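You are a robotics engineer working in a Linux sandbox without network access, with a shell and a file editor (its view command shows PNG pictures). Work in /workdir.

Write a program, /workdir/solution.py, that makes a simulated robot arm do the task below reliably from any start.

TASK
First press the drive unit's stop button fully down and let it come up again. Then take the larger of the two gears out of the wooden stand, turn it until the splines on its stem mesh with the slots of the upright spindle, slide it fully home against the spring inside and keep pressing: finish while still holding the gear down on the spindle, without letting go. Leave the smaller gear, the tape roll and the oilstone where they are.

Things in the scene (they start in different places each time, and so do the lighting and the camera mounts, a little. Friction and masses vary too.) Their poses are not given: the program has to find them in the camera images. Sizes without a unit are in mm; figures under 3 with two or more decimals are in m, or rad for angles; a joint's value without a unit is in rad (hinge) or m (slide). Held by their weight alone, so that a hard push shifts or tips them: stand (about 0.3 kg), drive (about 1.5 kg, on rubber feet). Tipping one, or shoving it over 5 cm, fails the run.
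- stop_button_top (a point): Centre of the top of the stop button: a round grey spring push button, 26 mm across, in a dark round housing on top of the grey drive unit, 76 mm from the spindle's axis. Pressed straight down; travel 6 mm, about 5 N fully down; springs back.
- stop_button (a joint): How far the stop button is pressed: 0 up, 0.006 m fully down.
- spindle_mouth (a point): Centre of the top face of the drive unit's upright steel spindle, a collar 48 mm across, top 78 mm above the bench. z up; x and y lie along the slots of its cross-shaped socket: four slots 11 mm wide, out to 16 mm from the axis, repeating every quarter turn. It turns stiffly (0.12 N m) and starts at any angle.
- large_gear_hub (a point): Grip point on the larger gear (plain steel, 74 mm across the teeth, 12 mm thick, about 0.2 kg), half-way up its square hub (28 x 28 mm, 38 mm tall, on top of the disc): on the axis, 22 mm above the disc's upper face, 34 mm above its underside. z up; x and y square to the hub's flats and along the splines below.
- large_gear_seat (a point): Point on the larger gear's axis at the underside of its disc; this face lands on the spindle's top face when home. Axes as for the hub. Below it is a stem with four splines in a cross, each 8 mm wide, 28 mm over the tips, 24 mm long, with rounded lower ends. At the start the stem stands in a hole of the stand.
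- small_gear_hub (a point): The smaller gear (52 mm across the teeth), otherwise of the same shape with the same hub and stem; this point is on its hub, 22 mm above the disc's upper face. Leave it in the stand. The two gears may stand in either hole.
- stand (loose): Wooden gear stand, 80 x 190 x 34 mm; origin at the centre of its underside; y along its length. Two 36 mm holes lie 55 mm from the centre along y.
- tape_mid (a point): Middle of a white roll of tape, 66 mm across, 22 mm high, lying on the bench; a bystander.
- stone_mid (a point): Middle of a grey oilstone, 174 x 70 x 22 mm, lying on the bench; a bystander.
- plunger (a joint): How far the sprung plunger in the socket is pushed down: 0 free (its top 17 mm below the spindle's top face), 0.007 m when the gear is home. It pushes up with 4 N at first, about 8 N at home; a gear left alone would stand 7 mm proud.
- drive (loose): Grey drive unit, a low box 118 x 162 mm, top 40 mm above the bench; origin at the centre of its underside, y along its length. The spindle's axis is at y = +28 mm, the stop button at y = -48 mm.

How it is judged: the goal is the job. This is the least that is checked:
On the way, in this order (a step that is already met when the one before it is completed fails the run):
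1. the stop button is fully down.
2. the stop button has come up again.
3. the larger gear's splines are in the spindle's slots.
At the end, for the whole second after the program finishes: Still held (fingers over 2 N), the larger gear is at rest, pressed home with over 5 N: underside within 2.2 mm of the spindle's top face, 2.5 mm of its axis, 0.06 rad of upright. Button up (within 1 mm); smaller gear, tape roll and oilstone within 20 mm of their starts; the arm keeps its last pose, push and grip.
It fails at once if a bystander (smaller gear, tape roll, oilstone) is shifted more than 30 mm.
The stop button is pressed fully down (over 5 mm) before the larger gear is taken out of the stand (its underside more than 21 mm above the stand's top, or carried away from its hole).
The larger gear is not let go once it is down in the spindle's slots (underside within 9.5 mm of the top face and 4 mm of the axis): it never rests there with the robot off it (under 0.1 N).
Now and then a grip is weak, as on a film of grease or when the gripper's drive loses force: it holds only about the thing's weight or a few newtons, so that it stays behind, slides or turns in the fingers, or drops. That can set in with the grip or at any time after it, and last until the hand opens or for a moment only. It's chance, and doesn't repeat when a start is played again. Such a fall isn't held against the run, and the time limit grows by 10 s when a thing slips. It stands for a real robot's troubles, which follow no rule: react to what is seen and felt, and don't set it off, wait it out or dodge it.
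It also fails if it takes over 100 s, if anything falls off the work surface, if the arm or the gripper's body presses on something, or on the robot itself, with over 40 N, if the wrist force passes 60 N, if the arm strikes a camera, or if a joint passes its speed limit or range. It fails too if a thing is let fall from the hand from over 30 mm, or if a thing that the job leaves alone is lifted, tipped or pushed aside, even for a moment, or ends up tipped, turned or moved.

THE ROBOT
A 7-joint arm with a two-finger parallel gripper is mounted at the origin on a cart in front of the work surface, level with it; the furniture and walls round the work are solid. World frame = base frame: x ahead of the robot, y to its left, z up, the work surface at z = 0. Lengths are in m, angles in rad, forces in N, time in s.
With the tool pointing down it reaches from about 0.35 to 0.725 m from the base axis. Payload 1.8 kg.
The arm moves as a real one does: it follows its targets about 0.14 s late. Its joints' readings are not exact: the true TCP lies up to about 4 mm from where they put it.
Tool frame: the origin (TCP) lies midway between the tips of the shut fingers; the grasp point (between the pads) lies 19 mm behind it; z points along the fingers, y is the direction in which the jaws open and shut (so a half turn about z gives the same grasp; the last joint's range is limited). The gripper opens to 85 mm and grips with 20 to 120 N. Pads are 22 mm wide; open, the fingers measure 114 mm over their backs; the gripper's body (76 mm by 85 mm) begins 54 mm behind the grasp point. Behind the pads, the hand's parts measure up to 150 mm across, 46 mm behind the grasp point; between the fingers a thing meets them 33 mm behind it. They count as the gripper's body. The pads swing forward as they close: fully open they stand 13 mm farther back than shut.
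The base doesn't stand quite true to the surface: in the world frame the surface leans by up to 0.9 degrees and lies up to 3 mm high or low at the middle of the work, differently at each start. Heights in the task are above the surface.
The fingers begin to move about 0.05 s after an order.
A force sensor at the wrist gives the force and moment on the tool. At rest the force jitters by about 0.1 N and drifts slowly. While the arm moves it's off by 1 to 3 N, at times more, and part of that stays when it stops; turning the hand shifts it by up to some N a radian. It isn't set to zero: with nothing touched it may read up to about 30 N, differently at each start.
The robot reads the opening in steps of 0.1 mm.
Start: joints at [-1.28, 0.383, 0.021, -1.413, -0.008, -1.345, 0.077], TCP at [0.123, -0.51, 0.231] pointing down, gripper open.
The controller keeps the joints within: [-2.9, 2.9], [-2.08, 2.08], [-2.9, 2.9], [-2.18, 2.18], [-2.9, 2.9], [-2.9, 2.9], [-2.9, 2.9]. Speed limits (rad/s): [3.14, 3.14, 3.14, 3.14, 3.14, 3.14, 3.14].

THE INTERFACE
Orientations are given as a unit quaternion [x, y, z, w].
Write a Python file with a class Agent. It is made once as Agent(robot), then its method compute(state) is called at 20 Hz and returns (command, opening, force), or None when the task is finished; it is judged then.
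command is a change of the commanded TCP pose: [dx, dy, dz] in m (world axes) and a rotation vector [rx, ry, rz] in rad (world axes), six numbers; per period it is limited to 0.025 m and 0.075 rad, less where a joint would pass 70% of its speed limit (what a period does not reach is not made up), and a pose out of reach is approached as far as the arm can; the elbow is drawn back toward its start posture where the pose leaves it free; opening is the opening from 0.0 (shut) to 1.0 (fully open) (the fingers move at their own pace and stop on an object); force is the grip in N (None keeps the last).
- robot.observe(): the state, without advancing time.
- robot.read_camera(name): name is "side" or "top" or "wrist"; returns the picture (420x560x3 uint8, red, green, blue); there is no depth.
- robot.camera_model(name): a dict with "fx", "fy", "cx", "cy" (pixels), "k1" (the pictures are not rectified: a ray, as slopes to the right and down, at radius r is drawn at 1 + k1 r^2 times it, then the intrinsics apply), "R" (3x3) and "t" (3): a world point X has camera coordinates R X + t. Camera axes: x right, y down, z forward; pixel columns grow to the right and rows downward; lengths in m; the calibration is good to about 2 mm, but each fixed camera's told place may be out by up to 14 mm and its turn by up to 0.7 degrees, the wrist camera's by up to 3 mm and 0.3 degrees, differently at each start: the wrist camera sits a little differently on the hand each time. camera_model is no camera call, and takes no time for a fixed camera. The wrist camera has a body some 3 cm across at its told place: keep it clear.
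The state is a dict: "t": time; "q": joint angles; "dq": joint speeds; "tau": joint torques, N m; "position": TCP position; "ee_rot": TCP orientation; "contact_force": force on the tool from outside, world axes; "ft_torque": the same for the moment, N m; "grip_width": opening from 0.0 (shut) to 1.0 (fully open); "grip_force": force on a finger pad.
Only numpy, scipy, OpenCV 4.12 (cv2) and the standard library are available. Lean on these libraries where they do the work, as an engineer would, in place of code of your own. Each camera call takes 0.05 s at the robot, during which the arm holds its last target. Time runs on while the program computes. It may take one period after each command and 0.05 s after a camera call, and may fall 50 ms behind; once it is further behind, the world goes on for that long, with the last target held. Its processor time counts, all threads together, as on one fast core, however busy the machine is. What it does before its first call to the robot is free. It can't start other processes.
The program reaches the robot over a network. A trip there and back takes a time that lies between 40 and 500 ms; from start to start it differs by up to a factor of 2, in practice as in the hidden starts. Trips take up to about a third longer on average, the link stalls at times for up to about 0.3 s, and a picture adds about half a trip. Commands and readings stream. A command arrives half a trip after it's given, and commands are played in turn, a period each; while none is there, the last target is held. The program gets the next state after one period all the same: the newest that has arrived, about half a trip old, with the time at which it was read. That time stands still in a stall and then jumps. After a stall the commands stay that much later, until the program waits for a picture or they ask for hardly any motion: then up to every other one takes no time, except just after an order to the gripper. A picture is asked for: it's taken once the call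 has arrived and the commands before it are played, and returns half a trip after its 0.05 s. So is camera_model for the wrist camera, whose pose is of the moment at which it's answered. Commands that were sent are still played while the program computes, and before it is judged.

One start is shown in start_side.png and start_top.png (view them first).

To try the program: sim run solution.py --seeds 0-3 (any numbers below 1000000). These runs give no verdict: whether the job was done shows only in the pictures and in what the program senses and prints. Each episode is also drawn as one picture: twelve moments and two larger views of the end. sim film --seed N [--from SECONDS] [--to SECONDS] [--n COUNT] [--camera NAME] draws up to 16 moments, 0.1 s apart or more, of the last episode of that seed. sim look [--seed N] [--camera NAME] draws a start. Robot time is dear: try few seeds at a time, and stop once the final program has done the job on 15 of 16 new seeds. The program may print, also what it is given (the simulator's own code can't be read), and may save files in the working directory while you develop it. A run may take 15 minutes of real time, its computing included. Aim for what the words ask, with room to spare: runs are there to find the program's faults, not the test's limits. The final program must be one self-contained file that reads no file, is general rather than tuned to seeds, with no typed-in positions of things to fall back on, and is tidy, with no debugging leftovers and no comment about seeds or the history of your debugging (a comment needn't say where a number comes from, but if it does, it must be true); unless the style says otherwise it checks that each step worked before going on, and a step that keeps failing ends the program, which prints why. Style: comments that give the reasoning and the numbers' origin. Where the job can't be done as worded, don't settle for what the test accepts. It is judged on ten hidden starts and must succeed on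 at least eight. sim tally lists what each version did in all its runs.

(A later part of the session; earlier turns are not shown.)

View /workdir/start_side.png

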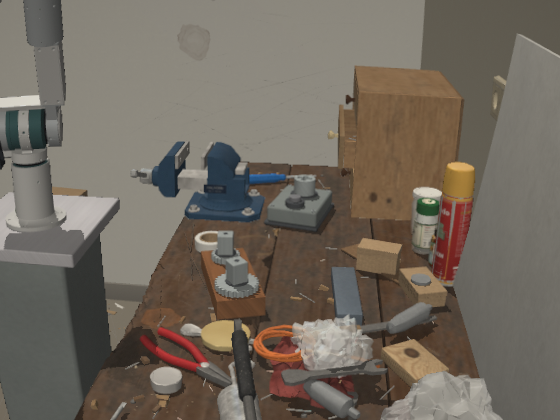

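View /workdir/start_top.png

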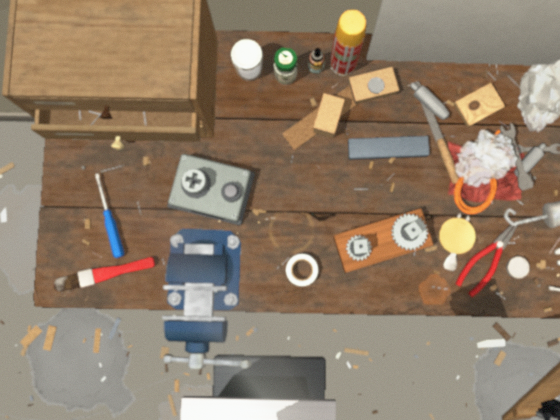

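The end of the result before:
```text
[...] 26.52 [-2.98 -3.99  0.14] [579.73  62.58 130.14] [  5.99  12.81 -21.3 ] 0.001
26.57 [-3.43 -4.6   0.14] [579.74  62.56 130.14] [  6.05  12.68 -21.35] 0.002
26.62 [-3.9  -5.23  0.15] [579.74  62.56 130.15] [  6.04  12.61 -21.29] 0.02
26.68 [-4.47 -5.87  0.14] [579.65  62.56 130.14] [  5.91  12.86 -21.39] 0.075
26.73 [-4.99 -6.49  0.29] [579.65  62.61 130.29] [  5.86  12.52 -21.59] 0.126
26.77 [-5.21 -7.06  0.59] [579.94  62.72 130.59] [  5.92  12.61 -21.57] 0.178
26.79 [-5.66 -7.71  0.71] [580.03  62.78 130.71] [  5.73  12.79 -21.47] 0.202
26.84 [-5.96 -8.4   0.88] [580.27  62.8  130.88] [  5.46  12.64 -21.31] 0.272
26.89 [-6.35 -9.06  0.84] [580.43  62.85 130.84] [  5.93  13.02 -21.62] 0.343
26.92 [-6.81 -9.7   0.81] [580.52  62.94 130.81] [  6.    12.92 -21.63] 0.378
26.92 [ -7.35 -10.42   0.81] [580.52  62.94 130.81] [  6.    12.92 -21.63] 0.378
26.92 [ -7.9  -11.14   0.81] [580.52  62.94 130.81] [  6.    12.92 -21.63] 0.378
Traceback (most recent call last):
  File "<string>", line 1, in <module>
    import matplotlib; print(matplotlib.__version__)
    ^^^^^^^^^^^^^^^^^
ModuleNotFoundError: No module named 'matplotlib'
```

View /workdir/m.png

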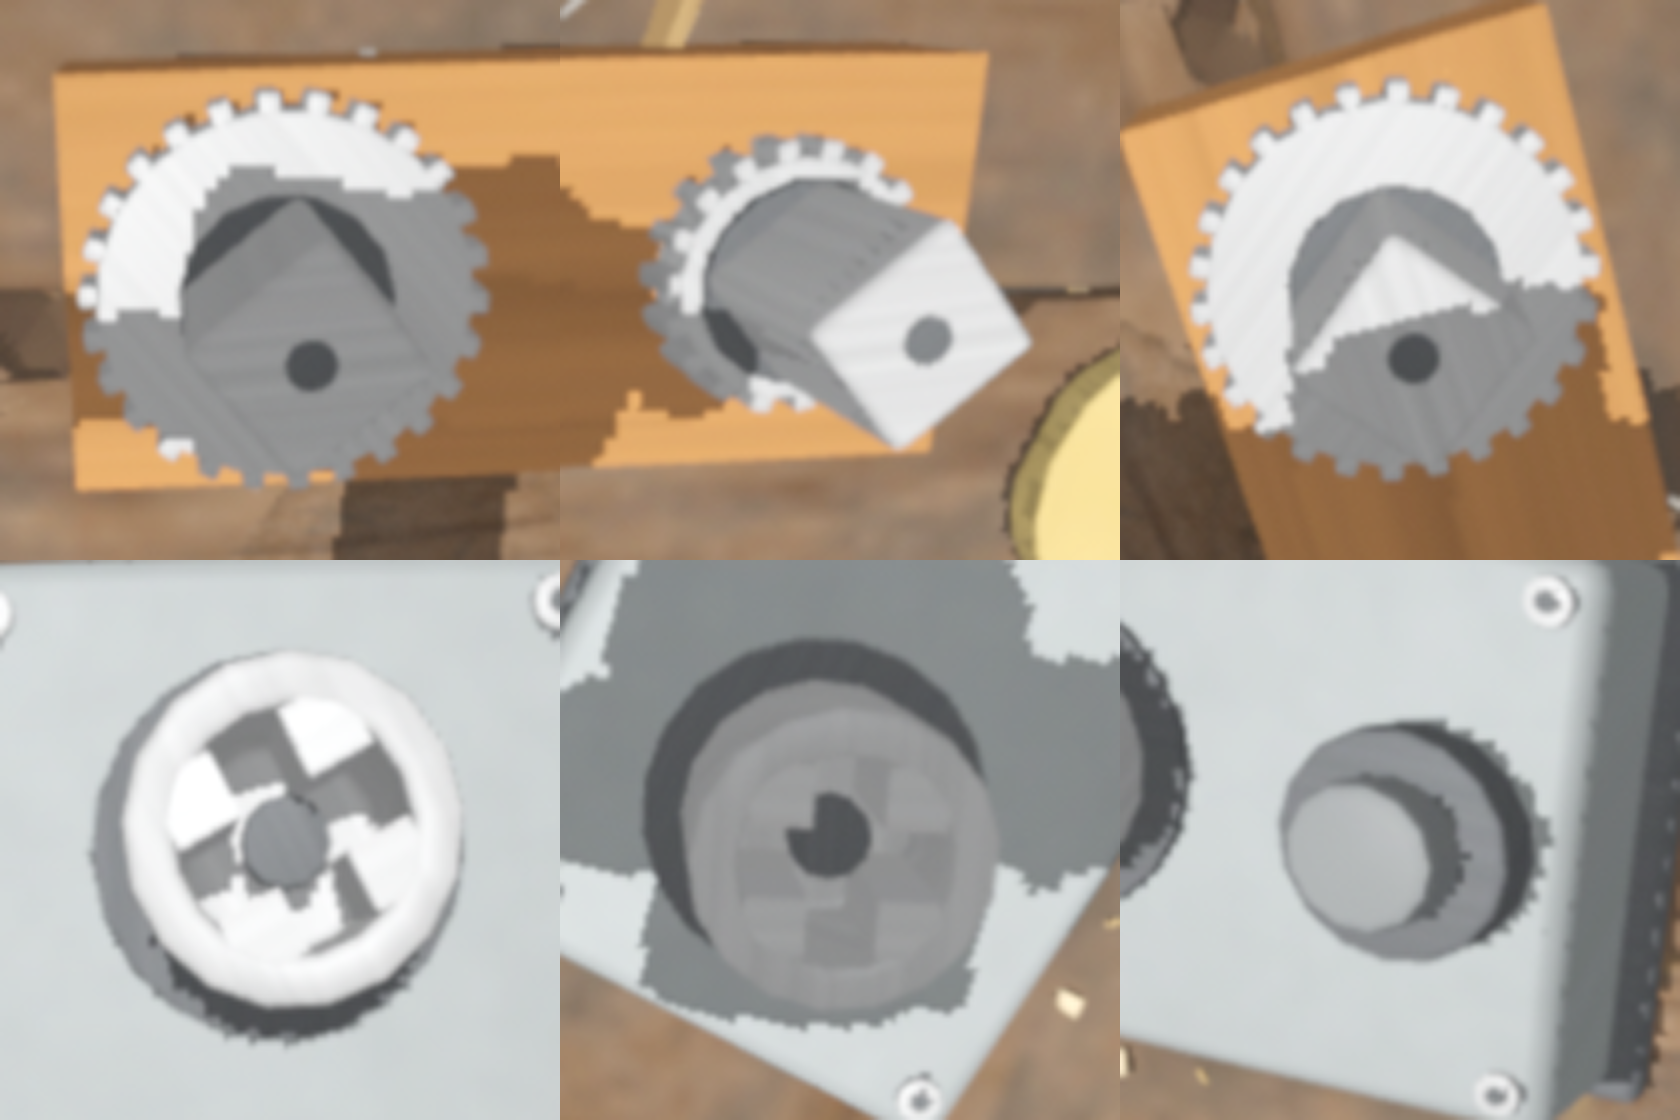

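```bash
cd /workdir; cat > dev/u.py <<'E'
import pickle,cv2,numpy as np
from scipy.spatial.transform import Rotation as Ro
from scipy.optimize import least_squares
np.set_printoptions(precision=4, suppress=True, linewidth=160)
def proj(m,X):
    c=X@m['R'].T+m['t']; s=c[...,:2]/c[...,2:]; s=s*(1+m['k1']*(s**2).sum(-1,keepdims=True))
    return s*[m['fx'],m['fy']]+[m['cx'],m['cy']]
def rect(img,m,c,z,half,res,yaw=0):
    a=np.arange(half,-half-1e-9,-res)
    x,y=np.meshgrid(a,a,indexing='ij')
    X=np.stack([c[0]+x*np.cos(yaw)-y*np.sin(yaw),c[1]+x*np.sin(yaw)+y*np.cos(yaw),z+0*x],-1)
    return cv2.remap(img,proj(m,X).astype(np.float32),None,cv2.INTER_CUBIC)[...,::-1].copy()
def fixpose(P):
    im,m,st=P[0]; R=Ro.from_quat(st['ee_rot']).as_matrix()
    Rc=R.T@m['R'].T; pc=R.T@(-m['R'].T@m['t']-st['position'])
    out=[]
    for im,_,st in P:
        R=Ro.from_quat(st['ee_rot']).as_matrix(); mm=dict(m); mm['R']=(R@Rc).T; mm['t']=-mm['R']@(st['position']+R@pc)
        out.append((im,mm,st))
    return out
E
cat > dev/r1.py <<'E'
from u import *
P,L=pickle.load(open('data/p1.pkl','rb')); P=fixpose(P)
A=[rect(P[i][0],P[i][1],(0.557,-0.173),0.046,0.055,0.0002) for i in (2,3,4)]
B=[rect(P[i][0],P[i][1],(0.587,0.035),0.040,0.11,0.0004,-0.25) for i in (6,8,10)]
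cv2.imwrite('m.png',np.vstack([np.hstack(A),np.hstack(B)]))
E
python3 dev/r1.py
```

View /workdir/m.png

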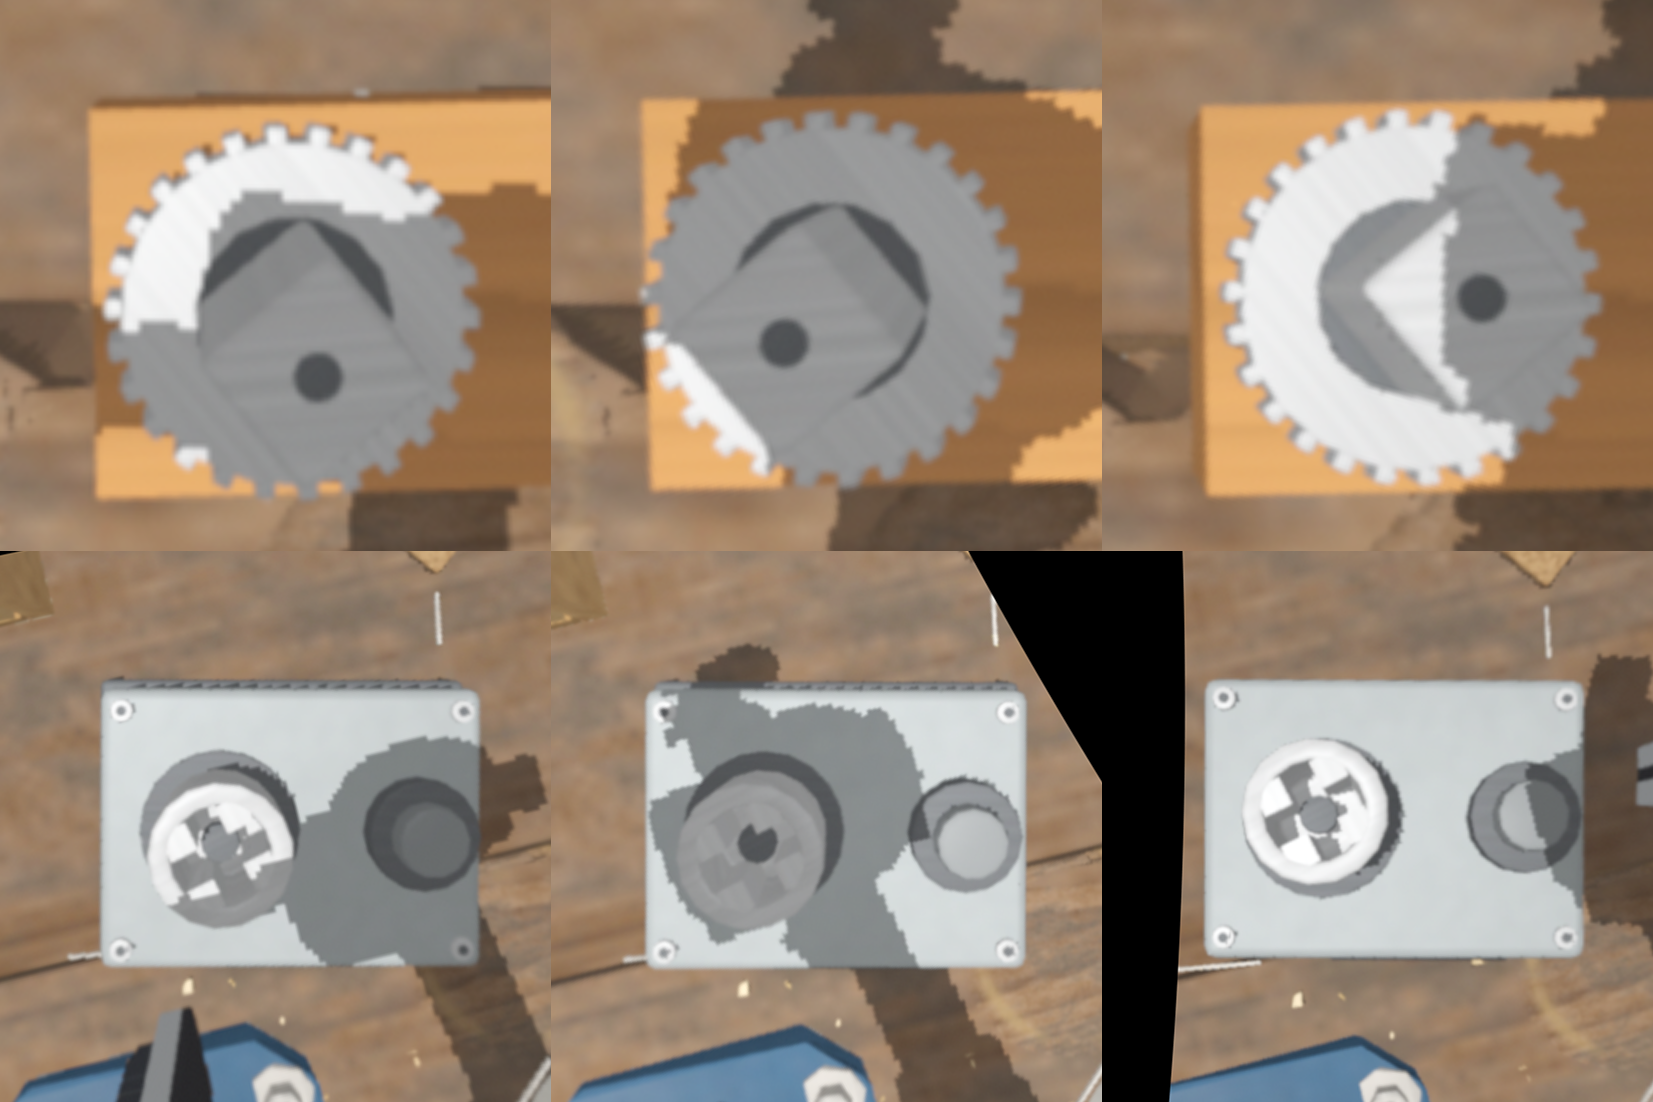

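```bash
cd /workdir; cat > dev/r2.py <<'E'
from u import *
P,L=pickle.load(open('data/p1.pkl','rb')); P=fixpose(P)
# teeth count
im=rect(P[3][0],P[3][1],(0.5522,-0.1738),0.046,0.045,0.0002).astype(np.float32)
sat=(im[...,2]-im[...,0])/im.sum(2)
mask=(sat<0.04).astype(np.uint8)
n,lab=cv2.connectedComponents(mask); mask=(lab==lab[225,225]).astype(np.uint8)
c=max(cv2.findContours(mask,0,1)[0],key=len)[:,0].astype(float)
(cx,cy),r=cv2.minEnclosingCircle(c.astype(np.float32)); print(cx,cy,r*0.2)
d=c-[cx,cy]; a=np.arctan2(d[:,1],d[:,0]); rr=np.hypot(*d.T)*.2
print([(k,round(abs(((rr-rr.mean())*np.exp(1j*k*a)).mean()),2)) for k in range(22,31)], np.percentile(rr,[5,15,50,85,95]))
def circ(c,r,z,n=40):
    a=np.arange(n)*2*np.pi/n
    return np.c_[c[0]+r*np.cos(a),c[1]+r*np.sin(a),z+0*a],np.c_[-np.sin(a),np.cos(a),0*a]
def line(a,b,n):
    a=np.array(a);b=np.array(b);u=(np.arange(n)+.5)/n
    return a+u[:,None]*(b-a),np.tile((b-a)/np.linalg.norm(b-a),(n,1))
names='sx sy sz sr ringr ringz hr hz br bz hw hl spr plr plz'.split()
g0=np.array([48,68.5,41,1.9,31,42,21,50,13,58,55,75,24,7,61.])
def model(g):
    G=dict(zip(names,g)); parts=[]
    for a in (-1,1):
        for b in (-1,1): parts.append(circ((a*G['sx'],b*G['sy']),G['sr'],G['sz'],12))
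    parts+=[circ((0,28),G['ringr'],G['ringz']),circ((0,-48),G['hr'],G['hz']),circ((0,-48),G['br'],G['bz']),circ((0,28),G['spr'],78),circ((0,28),G['plr'],G['plz'],20)]
    w,l=G['hw'],G['hl']
    for s in (-1,1): parts+=[line((s*w,-l+6,39),(s*w,l-6,39),20),line((-w+6,s*l,39),(w-6,s*l,39),15)]
    return np.vstack([p[0] for p in parts])/1000,np.vstack([p[1] for p in parts])
def find(img,p,n,k):
    s=np.arange(-k-.5,k+.51,.25)
    q=(p[:,None]+s[None,:,None]*n[:,None]).astype(np.float32)
    v=cv2.remap(img,q,None,cv2.INTER_CUBIC)
    g=np.linalg.norm(v[:,4:]-v[:,:-4],axis=2); s=s[2:-2]
    pk=(g[:,1:-1]>=g[:,2:])&(g[:,1:-1]>g[:,:-2])
    sc=np.where(pk,np.minimum(g[:,1:-1],0.1)*np.exp(-.5*(s[1:-1]/k*1.5)**2),0)
    i=sc.argmax(1)+1; r=np.arange(len(p)); a,b,c=g[r,i-1],g[r,i],g[r,i+1]
    off=s[i]+.25*np.clip(.5*(a-c)/(a-2*b+c-1e-9),-1,1)
    ok=(sc.max(1)>0.012)&(p[:,0]>5)&(p[:,0]<555)&(p[:,1]>5)&(p[:,1]<415)
    return p+off[:,None]*n,ok
V=[1,5,6,7,8,9]
imgs={i:np.log(P[i][0].astype(np.float32)+10) for i in V}
def pts(x,i,k):
    X,T=model(x[:15]); pose=x[15+6*k:21+6*k]
    R=Ro.from_rotvec(pose[3:]); X=R.apply(X)+pose[:3]/1000; T=R.apply(T)
    p=proj(P[i][1],X); t=proj(P[i][1],X+T*1e-4)-p; t/=np.linalg.norm(t,axis=1)[:,None]
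    return p,np.c_[t[:,1],-t[:,0]]
x=np.r_[g0,np.concatenate([[582,35,0,0,0,-0.25] if i<8 else [585,35,0,0,0,-.25] for i in V])]
x[15+6*4:15+6*4+2]=[586,36]
for k in (8,6,4,3,2,2,1.5,1.5):
    obs=[]
    for j,i in enumerate(V):
        p,n=pts(x,i,j); q,ok=find(imgs[i],p,n,k); obs.append((q,n,ok))
    f=lambda x:np.concatenate([(((pts(x,i,j)[0]-obs[j][0])*obs[j][1]).sum(1))[obs[j][2]] for j,i in enumerate(V)]+[(x[:15]-g0)*(3 if k>3 else 0.2)])
    x=least_squares(f,x,loss='cauchy',f_scale=k/5,x_scale='jac',max_nfev=15).x
print(dict(zip(names,x[:15].round(2)))); print(x[15:].reshape(-1,6)); print(np.median(np.abs(f(x))))
O=[]
for j,i in enumerate(V):
    p,n=pts(x,i,j); c=np.clip(p.mean(0),[140,140],[420,280]).astype(int)-140
    o=cv2.resize(P[i][0][c[1]:c[1]+280,c[0]:c[0]+280,::-1],None,fx=2,fy=2,interpolation=cv2.INTER_CUBIC)
    for a in (p-c)*2+.5: cv2.circle(o,tuple(np.round(a).astype(int)),1,(0,0,255),-1)
    O.append(o)
cv2.imwrite('m.png',np.vstack([np.hstack(O[:3]),np.hstack(O[3:])]))
E
python3 dev/r2.py
```

View /workdir/m.png

```text
224.32861328125 223.15863037109375 38.2380859375
[(22, np.float64(0.05)), (23, np.float64(0.03)), (24, np.float64(0.06)), (25, np.float64(0.24)), (26, np.float64(0.62)), (27, np.float64(0.22)), (28, np.float64(0.09)), (29, np.float64(0.02)), (30, np.float64(0.04))] [33.7234 34.3931 35.9593 37.5362 37.8873]
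{'sx': np.float64(49.37), 'sy': np.float64(68.66), 'sz': np.float64(43.98), 'sr': np.float64(3.02), 'ringr': np.float64(30.66), 'ringz': np.float64(41.71), 'hr': np.float64(20.26), 'hz': np.float64(52.49), 'br': np.float64(13.66), 'bz': np.float64(58.75), 'hw': np.float64(54.42), 'hl': np.float64(74.42), 'spr': np.float64(23.5), 'plr': np.float64(7.09), 'plz': np.float64(59.55)}
[[588.2988  34.8047   8.2004   0.0074  -0.0093  -0.2388]
 [586.4617  30.2766   5.9305   0.0176  -0.0008  -0.2503]
 [584.4553  31.5127  -0.1772  -0.0261  -0.0328  -0.2414]
 [586.0142  33.2669   5.7399   0.0156  -0.0061  -0.2473]
 [586.3703  31.3624   6.3538   0.0088  -0.0133  -0.2498]
 [590.4952  29.3502  -2.6066  -0.0334  -0.0887  -0.2725]]
0.26830200584522435
```

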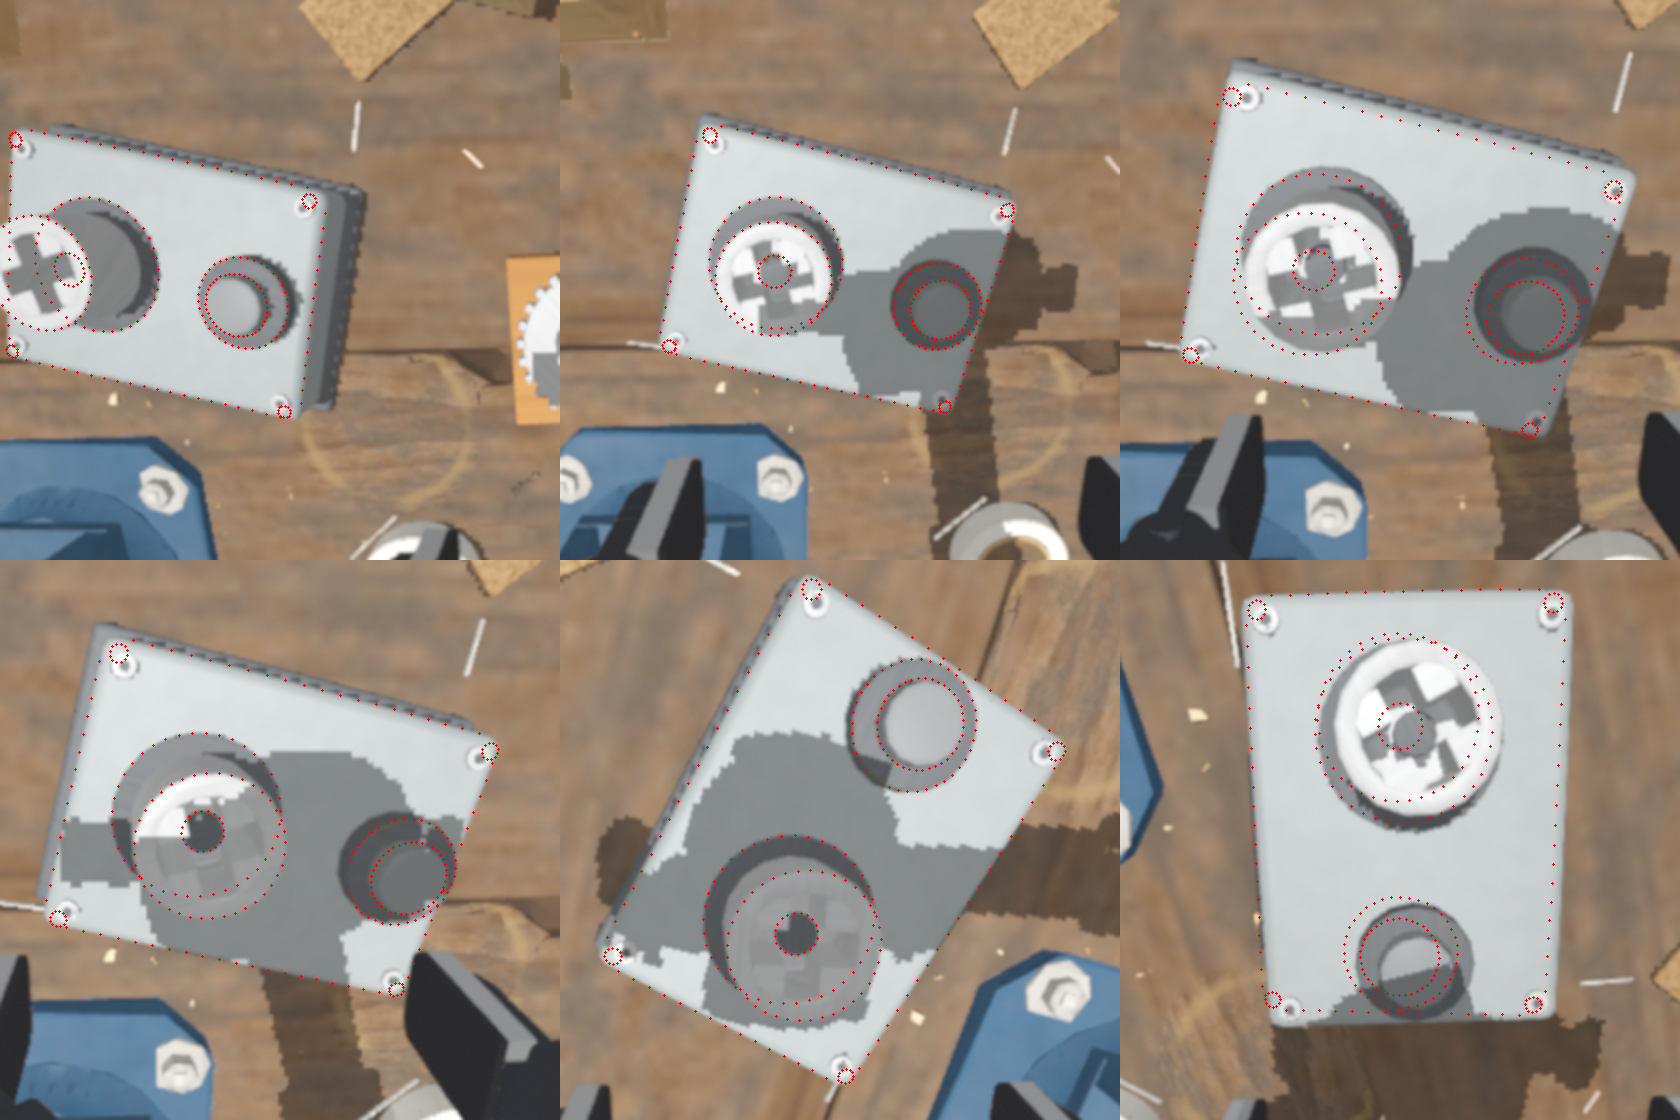

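```bash
cd /workdir; cat > dev/vis.py <<'E'
import cv2
import numpy as np
from scipy.optimize import least_squares
from scipy.spatial.transform import Rotation

cv2.setNumThreads(1)
MM = 1e-3
UP = np.array([0.0, 0.0, 1.0])


class Pose:
    """A rigid transform; a @ b composes, pose(points) maps points."""

    def __init__(self, p=(0, 0, 0), R=np.eye(3)):
        self.p, self.R = np.array(p, float), np.array(R, float)

    def __matmul__(self, other):
        return Pose(self(other.p), self.R @ other.R)

    def __call__(self, points):
        return np.asarray(points) @ self.R.T + self.p

    def inv(self):
        return Pose(-self.R.T @ self.p, self.R.T)

    def nudged(self, step):
        return Pose(self.p + step[:3], turn(step[3:]) @ self.R)

    def shifted(self, offset):
        return Pose(self.p + offset, self.R)

    @property
    def yaw(self):
        return np.arctan2(self.R[1, 0], self.R[0, 0])


def turn(rotvec):
    return cv2.Rodrigues(np.array(rotvec, float))[0]

def unit(v):
    return v / np.linalg.norm(v, axis=-1, keepdims=True)


def circle(radius, z, x=0, y=0, count=40):
    a = np.linspace(0, 2 * np.pi, count, endpoint=False)
    return np.c_[x + radius * np.cos(a), y + radius * np.sin(a), np.full(count, z), -np.sin(a), np.cos(a), 0 * a]

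def segment(a, b, count):
    a, b = np.array(a, float), np.array(b, float)
    share = (np.arange(count)[:, None] + 0.5) / count
    return np.c_[a + share * (b - a), np.tile(unit(b - a), (count, 1))]

def around(edges, count):
    turns = [turn(UP * 2 * np.pi * i / count) for i in range(count)]
    return np.vstack([np.c_[edges[:, :3] @ R.T, edges[:, 3:] @ R.T] for R in turns])

def rectangle(hx, hy, z, corner, count):
    return around(np.vstack([segment((hx, corner - hy, z), (hx, hy - corner, z), count),
                             segment((corner - hx, hy, z), (hx - corner, hy, z), count)]), 2)

def cylinder(radius, low, high, x=0, y=0):
    return lambda p: (np.hypot(p[..., 0] - x, p[..., 1] - y) < radius) & (p[..., 2] > low) & (p[..., 2] < high)

def box(hx, hy, low, high):
    return lambda p: (abs(p[..., 0]) < hx) & (abs(p[..., 1]) < hy) & (p[..., 2] > low) & (p[..., 2] < high)


class Shape:
    def __init__(self, edges, solids=()):
        edges = np.vstack(edges)
        self.points, self.tangents, self.solids = edges[:, :3] * MM, edges[:, 3:], solids

    def hides(self, points, eye):
        rays = points[:, None] + unit(eye - points)[:, None] * np.geomspace(1.5 * MM, 70 * MM, 16)[:, None]
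        hidden = np.zeros(len(points), bool)
        for solid in self.solids:
            hidden |= solid(rays / MM).any(axis=1)
        return hidden


class View:
    def __init__(self, image, lens, camera, blind=None):
        self.image, self.lens, self.camera = image, lens, camera
        self.log = np.log(image.astype(np.float32) + 10)
        self.clear = np.ones(image.shape[:2], np.uint8) if blind is None else (~blind).astype(np.uint8)
        self.clear = cv2.erode(self.clear, np.ones((7, 7), np.uint8), borderValue=0)

    def project(self, points, camera=None):
        local = (camera or self.camera).inv()(points)
        slope = local[..., :2] / local[..., 2:]
        slope = np.clip(slope, -1.2, 1.2)
        slope = slope * (1 + self.lens["k1"] * (slope ** 2).sum(-1, keepdims=True))
        return slope * [self.lens["fx"], self.lens["fy"]] + [self.lens["cx"], self.lens["cy"]]

    def sees(self, pixels):
        return cv2.remap(self.clear, np.atleast_3d(pixels.astype(np.float32)).reshape(-1, pixels.shape[-2], 2), None, cv2.INTER_NEAREST).reshape(pixels.shape[:-1]) > 0

    def visible(self, shape, pose):
        return ~shape.hides(shape.points, pose.inv()(self.camera.p)) & self.sees(self.project(pose(shape.points)))


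def scan(view, shape, poses, reach, cell, faint=0.02):
    eye = view.camera.p
    z = np.mean([pose(shape.points)[:, 2].mean() for pose in poses])
    def flat(points):
        return (eye + (points - eye) * (z - eye[2]) / (points[:, 2:] - eye[2]))[:, :2]
    drawings = []
    for pose in poses:
        keep = ~shape.hides(shape.points, pose.inv()(eye))
        at = flat(pose(shape.points[keep]))
        along = flat(pose(shape.points[keep] + shape.tangents[keep] * MM)) - at
        drawings.append((at, 2 * np.arctan2(along[:, 1], along[:, 0])))
    everything = np.vstack([at for at, _ in drawings])
    low = everything.min(axis=0)
    size = np.round((everything.max(axis=0) - low) / cell).astype(int) + 1
    margin = np.round(np.broadcast_to(reach, 2) / cell).astype(int)
    xs, ys = (low[i] + cell * np.arange(-margin[i], size[i] + margin[i]) for i in (0, 1))
    pixels = view.project(np.stack(np.broadcast_arrays(xs[:, None], ys, z), -1)).astype(np.float32)
    patch = cv2.GaussianBlur(cv2.remap(view.log, pixels, None, cv2.INTER_LINEAR), (0, 0), 0.8)
    gx, gy = cv2.Sobel(patch, -1, 0, 1, scale=0.125), cv2.Sobel(patch, -1, 1, 0, scale=0.125)
    xx, yy, xy = (gx * gx).mean(2), (gy * gy).mean(2), (gx * gy).mean(2)
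    field = np.dstack([yy - xx, -2 * xy]) * (view.sees(pixels) / (xx + yy + faint ** 2))[..., None].astype(np.float32)
    found = []
    for pose, (at, angle) in zip(poses, drawings):
        template = np.zeros((*size, 2), np.float32)
        np.add.at(template, tuple(np.round((at - low) / cell).astype(int).T), np.c_[np.cos(angle), np.sin(angle)] / len(at))
        _, score, _, (j, i) = cv2.minMaxLoc(cv2.matchTemplate(field, template, cv2.TM_CCORR))
        found.append((score, pose.shifted([*(([i, j] - margin) * cell), 0])))
    return sorted(found, key=lambda f: -f[0])


def nearest_edges(view, shape, pose, reach, camera=None):
    """For each visible model point, the nearest edge across it: indices, pixels, normals, and number visible."""
    index = np.flatnonzero(view.visible(shape, pose))
    at = view.project(pose(shape.points[index]), camera)
    along = unit(view.project(pose(shape.points[index] + shape.tangents[index] * 0.1 * MM), camera) - at)
    normal = along[:, ::-1] * [1, -1]
    steps = np.arange(-reach - 0.75, reach + 0.76, 0.25)
    lines = at[:, None] + steps[:, None] * normal[:, None]
    profile = sum(cv2.remap(view.log, (lines + side * along[:, None]).astype(np.float32), None, cv2.INTER_CUBIC) for side in (-0.7, 0.7)) / 2
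    slope = np.linalg.norm(profile[:, 4:] - profile[:, :-4], axis=2)
    before, here, after, steps = slope[:, :-2], slope[:, 1:-1], slope[:, 2:], steps[3:-3]
    merit = np.where((here > before) & (here >= after) & (here > 0.015), np.minimum(here, 0.1), 0) * np.exp(-(steps / reach) ** 2)
    best = np.arange(len(at)), merit.argmax(axis=1)
    good = merit[best] > 0
    offset = steps[best[1]] + 0.125 * (after[best] - before[best]) / np.maximum(2 * here[best] - before[best] - after[best], 1e-9)
    return index[good], (at + offset[:, None] * normal)[good], normal[good], len(index)
E
cat > dev/r3.py <<'E'
from u import *
from vis import *
import time
P,L=pickle.load(open('data/p1.pkl','rb')); P=fixpose(P)
def mk(im,m):
    dark=(im.max(2)<60).astype(np.uint8); n,lab=cv2.connectedComponents(dark); blind=np.isin(lab,np.setdiff1d(lab[-1],[0]))
    return View(im,m,Pose(m['t'],m['R']).inv(),blind)
names='sx sy sz sr ringr ringz hr hz br bz hw hl spr plr plz sir slot topz'.split()
g0=np.array([47,67,42,1.9,30,42,21,50,13,58,55,75,24,7,61.,16,5.5,39])
def model(g):
    G=dict(zip(names,g)); parts=[circle(G['sr'],G['sz'],a*G['sx'],b*G['sy'],12) for a in (-1,1) for b in (-1,1)]
    parts+=[circle(G['ringr'],G['ringz'],0,28),circle(G['hr'],G['hz'],0,-48),circle(G['br'],G['bz'],0,-48),circle(G['spr'],78,0,28),circle(G['plr'],G['plz'],0,28,20),rectangle(G['hw'],G['hl'],G['topz'],6,16)]
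    return Shape(parts,[cylinder(23.7,40,60,0,28),cylinder(12.7,40,G['bz'],0,-48),lambda p:cylinder(23.7,60,78,0,28)(p)&~cylinder(8,60,78,0,28)(p)])
V=[1,5,6,7,8,9,10]; W=[mk(*P[i][:2]) for i in V]
poses=[]
for w in W:
    t=time.time()
    r=scan(w,model(g0),[Pose([.586,.033,z],turn(UP*a)) for a in np.arange(-.32,-.17,.02) for z in (0,.003,.006)],0.02,0.001)
    print(r[0][0],r[0][1].p,r[0][1].yaw,time.time()-t); poses.append(r[0][1])
n=len(g0)
x=np.r_[g0,np.zeros(6*len(V))]
sc=np.array([1e-3]*3+[.01]*3)
po=lambda x,j:poses[j].nudged(x[n+6*j:n+6+6*j]*sc)
for k in (3,3,2,2,1.5,1.5):
    obs=[nearest_edges(w,model(x[:n]),po(x,j),k) for j,w in enumerate(W)]
    def f(x):
        M=model(x[:n])
        return np.concatenate([((w.project(po(x,j)(M.points[o[0]]))-o[1])*o[2]).sum(1) for j,(w,o) in enumerate(zip(W,obs))]+[(x[:n]-g0)*0.2,x[n:].reshape(-1,6)[:,3:5].ravel()])
    x=least_squares(f,x,loss='cauchy',f_scale=k/5,max_nfev=15).x
print({k:round(float(v),2) for k,v in zip(names,x)}); print(np.median(np.abs(f(x))))
O=[]
for j,w in enumerate(W):
    q=po(x,j); M=model(x[:n]); print(V[j],q([0,.028,.078])*1000,Rotation.from_matrix(q.R).as_rotvec())
    p=w.project(q(M.points[w.visible(M,q)])); c=np.clip(p.mean(0),[140,140],[420,280]).astype(int)-140
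    o=cv2.resize(w.image[c[1]:c[1]+280,c[0]:c[0]+280,::-1],None,fx=2,fy=2,interpolation=cv2.INTER_CUBIC)
    for a in (p-c)*2+.5: o[tuple(np.clip(np.round(a[::-1]).astype(int),0,559))]=(0,0,255)
    O.append(o)
cv2.imwrite('m.png',np.vstack([np.hstack(O[:3]),np.hstack(O[3:6])]))
E
python3 dev/r3.py
```

View /workdir/m.png

```text
0.748687744140625 [0.587 0.039 0.003] -0.23999999999999994 0.08309054374694824
0.7683285474777222 [0.585 0.029 0.   ] -0.23999999999999994 0.0816335678100586
0.7479790449142456 [0.585 0.029 0.003] -0.25999999999999995 0.07765674591064453
0.7199196219444275 [0.585 0.032 0.003] -0.23999999999999994 0.07523179054260254
0.7403773069381714 [0.585 0.031 0.003] -0.23999999999999994 0.07450056076049805
0.7763420343399048 [0.589 0.028 0.003] -0.25999999999999995 0.07924103736877441
0.7671440839767456 [0.588 0.028 0.003] -0.25999999999999995 0.08092212677001953
{'sx': 46.07, 'sy': 66.15, 'sz': 43.27, 'sr': 1.54, 'ringr': 30.81, 'ringz': 41.62, 'hr': 21.13, 'hz': 49.32, 'br': 13.64, 'bz': 57.79, 'hw': 54.63, 'hl': 74.74, 'spr': 23.53, 'plr': 6.79, 'plz': 60.23, 'sir': 16.0, 'slot': 5.5, 'topz': 37.91}
0.19767940393864958
1 [594.1536  62.4065  85.5251] [ 0.0107 -0.0043 -0.24  ]
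5 [593.1281  56.0546  84.1955] [ 0.0158  0.0027 -0.251 ]
6 [592.793   55.8434  83.8942] [ 0.0135  0.0004 -0.253 ]
7 [592.2044  59.1648  83.9042] [ 0.0126 -0.0007 -0.2469]
8 [592.1651  57.8594  84.7025] [ 0.0104 -0.0097 -0.2508]
9 [595.9579  54.5476  82.9338] [ 0.0115 -0.0009 -0.2521]
10 [594.9964  54.411   83.9023] [ 0.0107 -0.0007 -0.2517]
```

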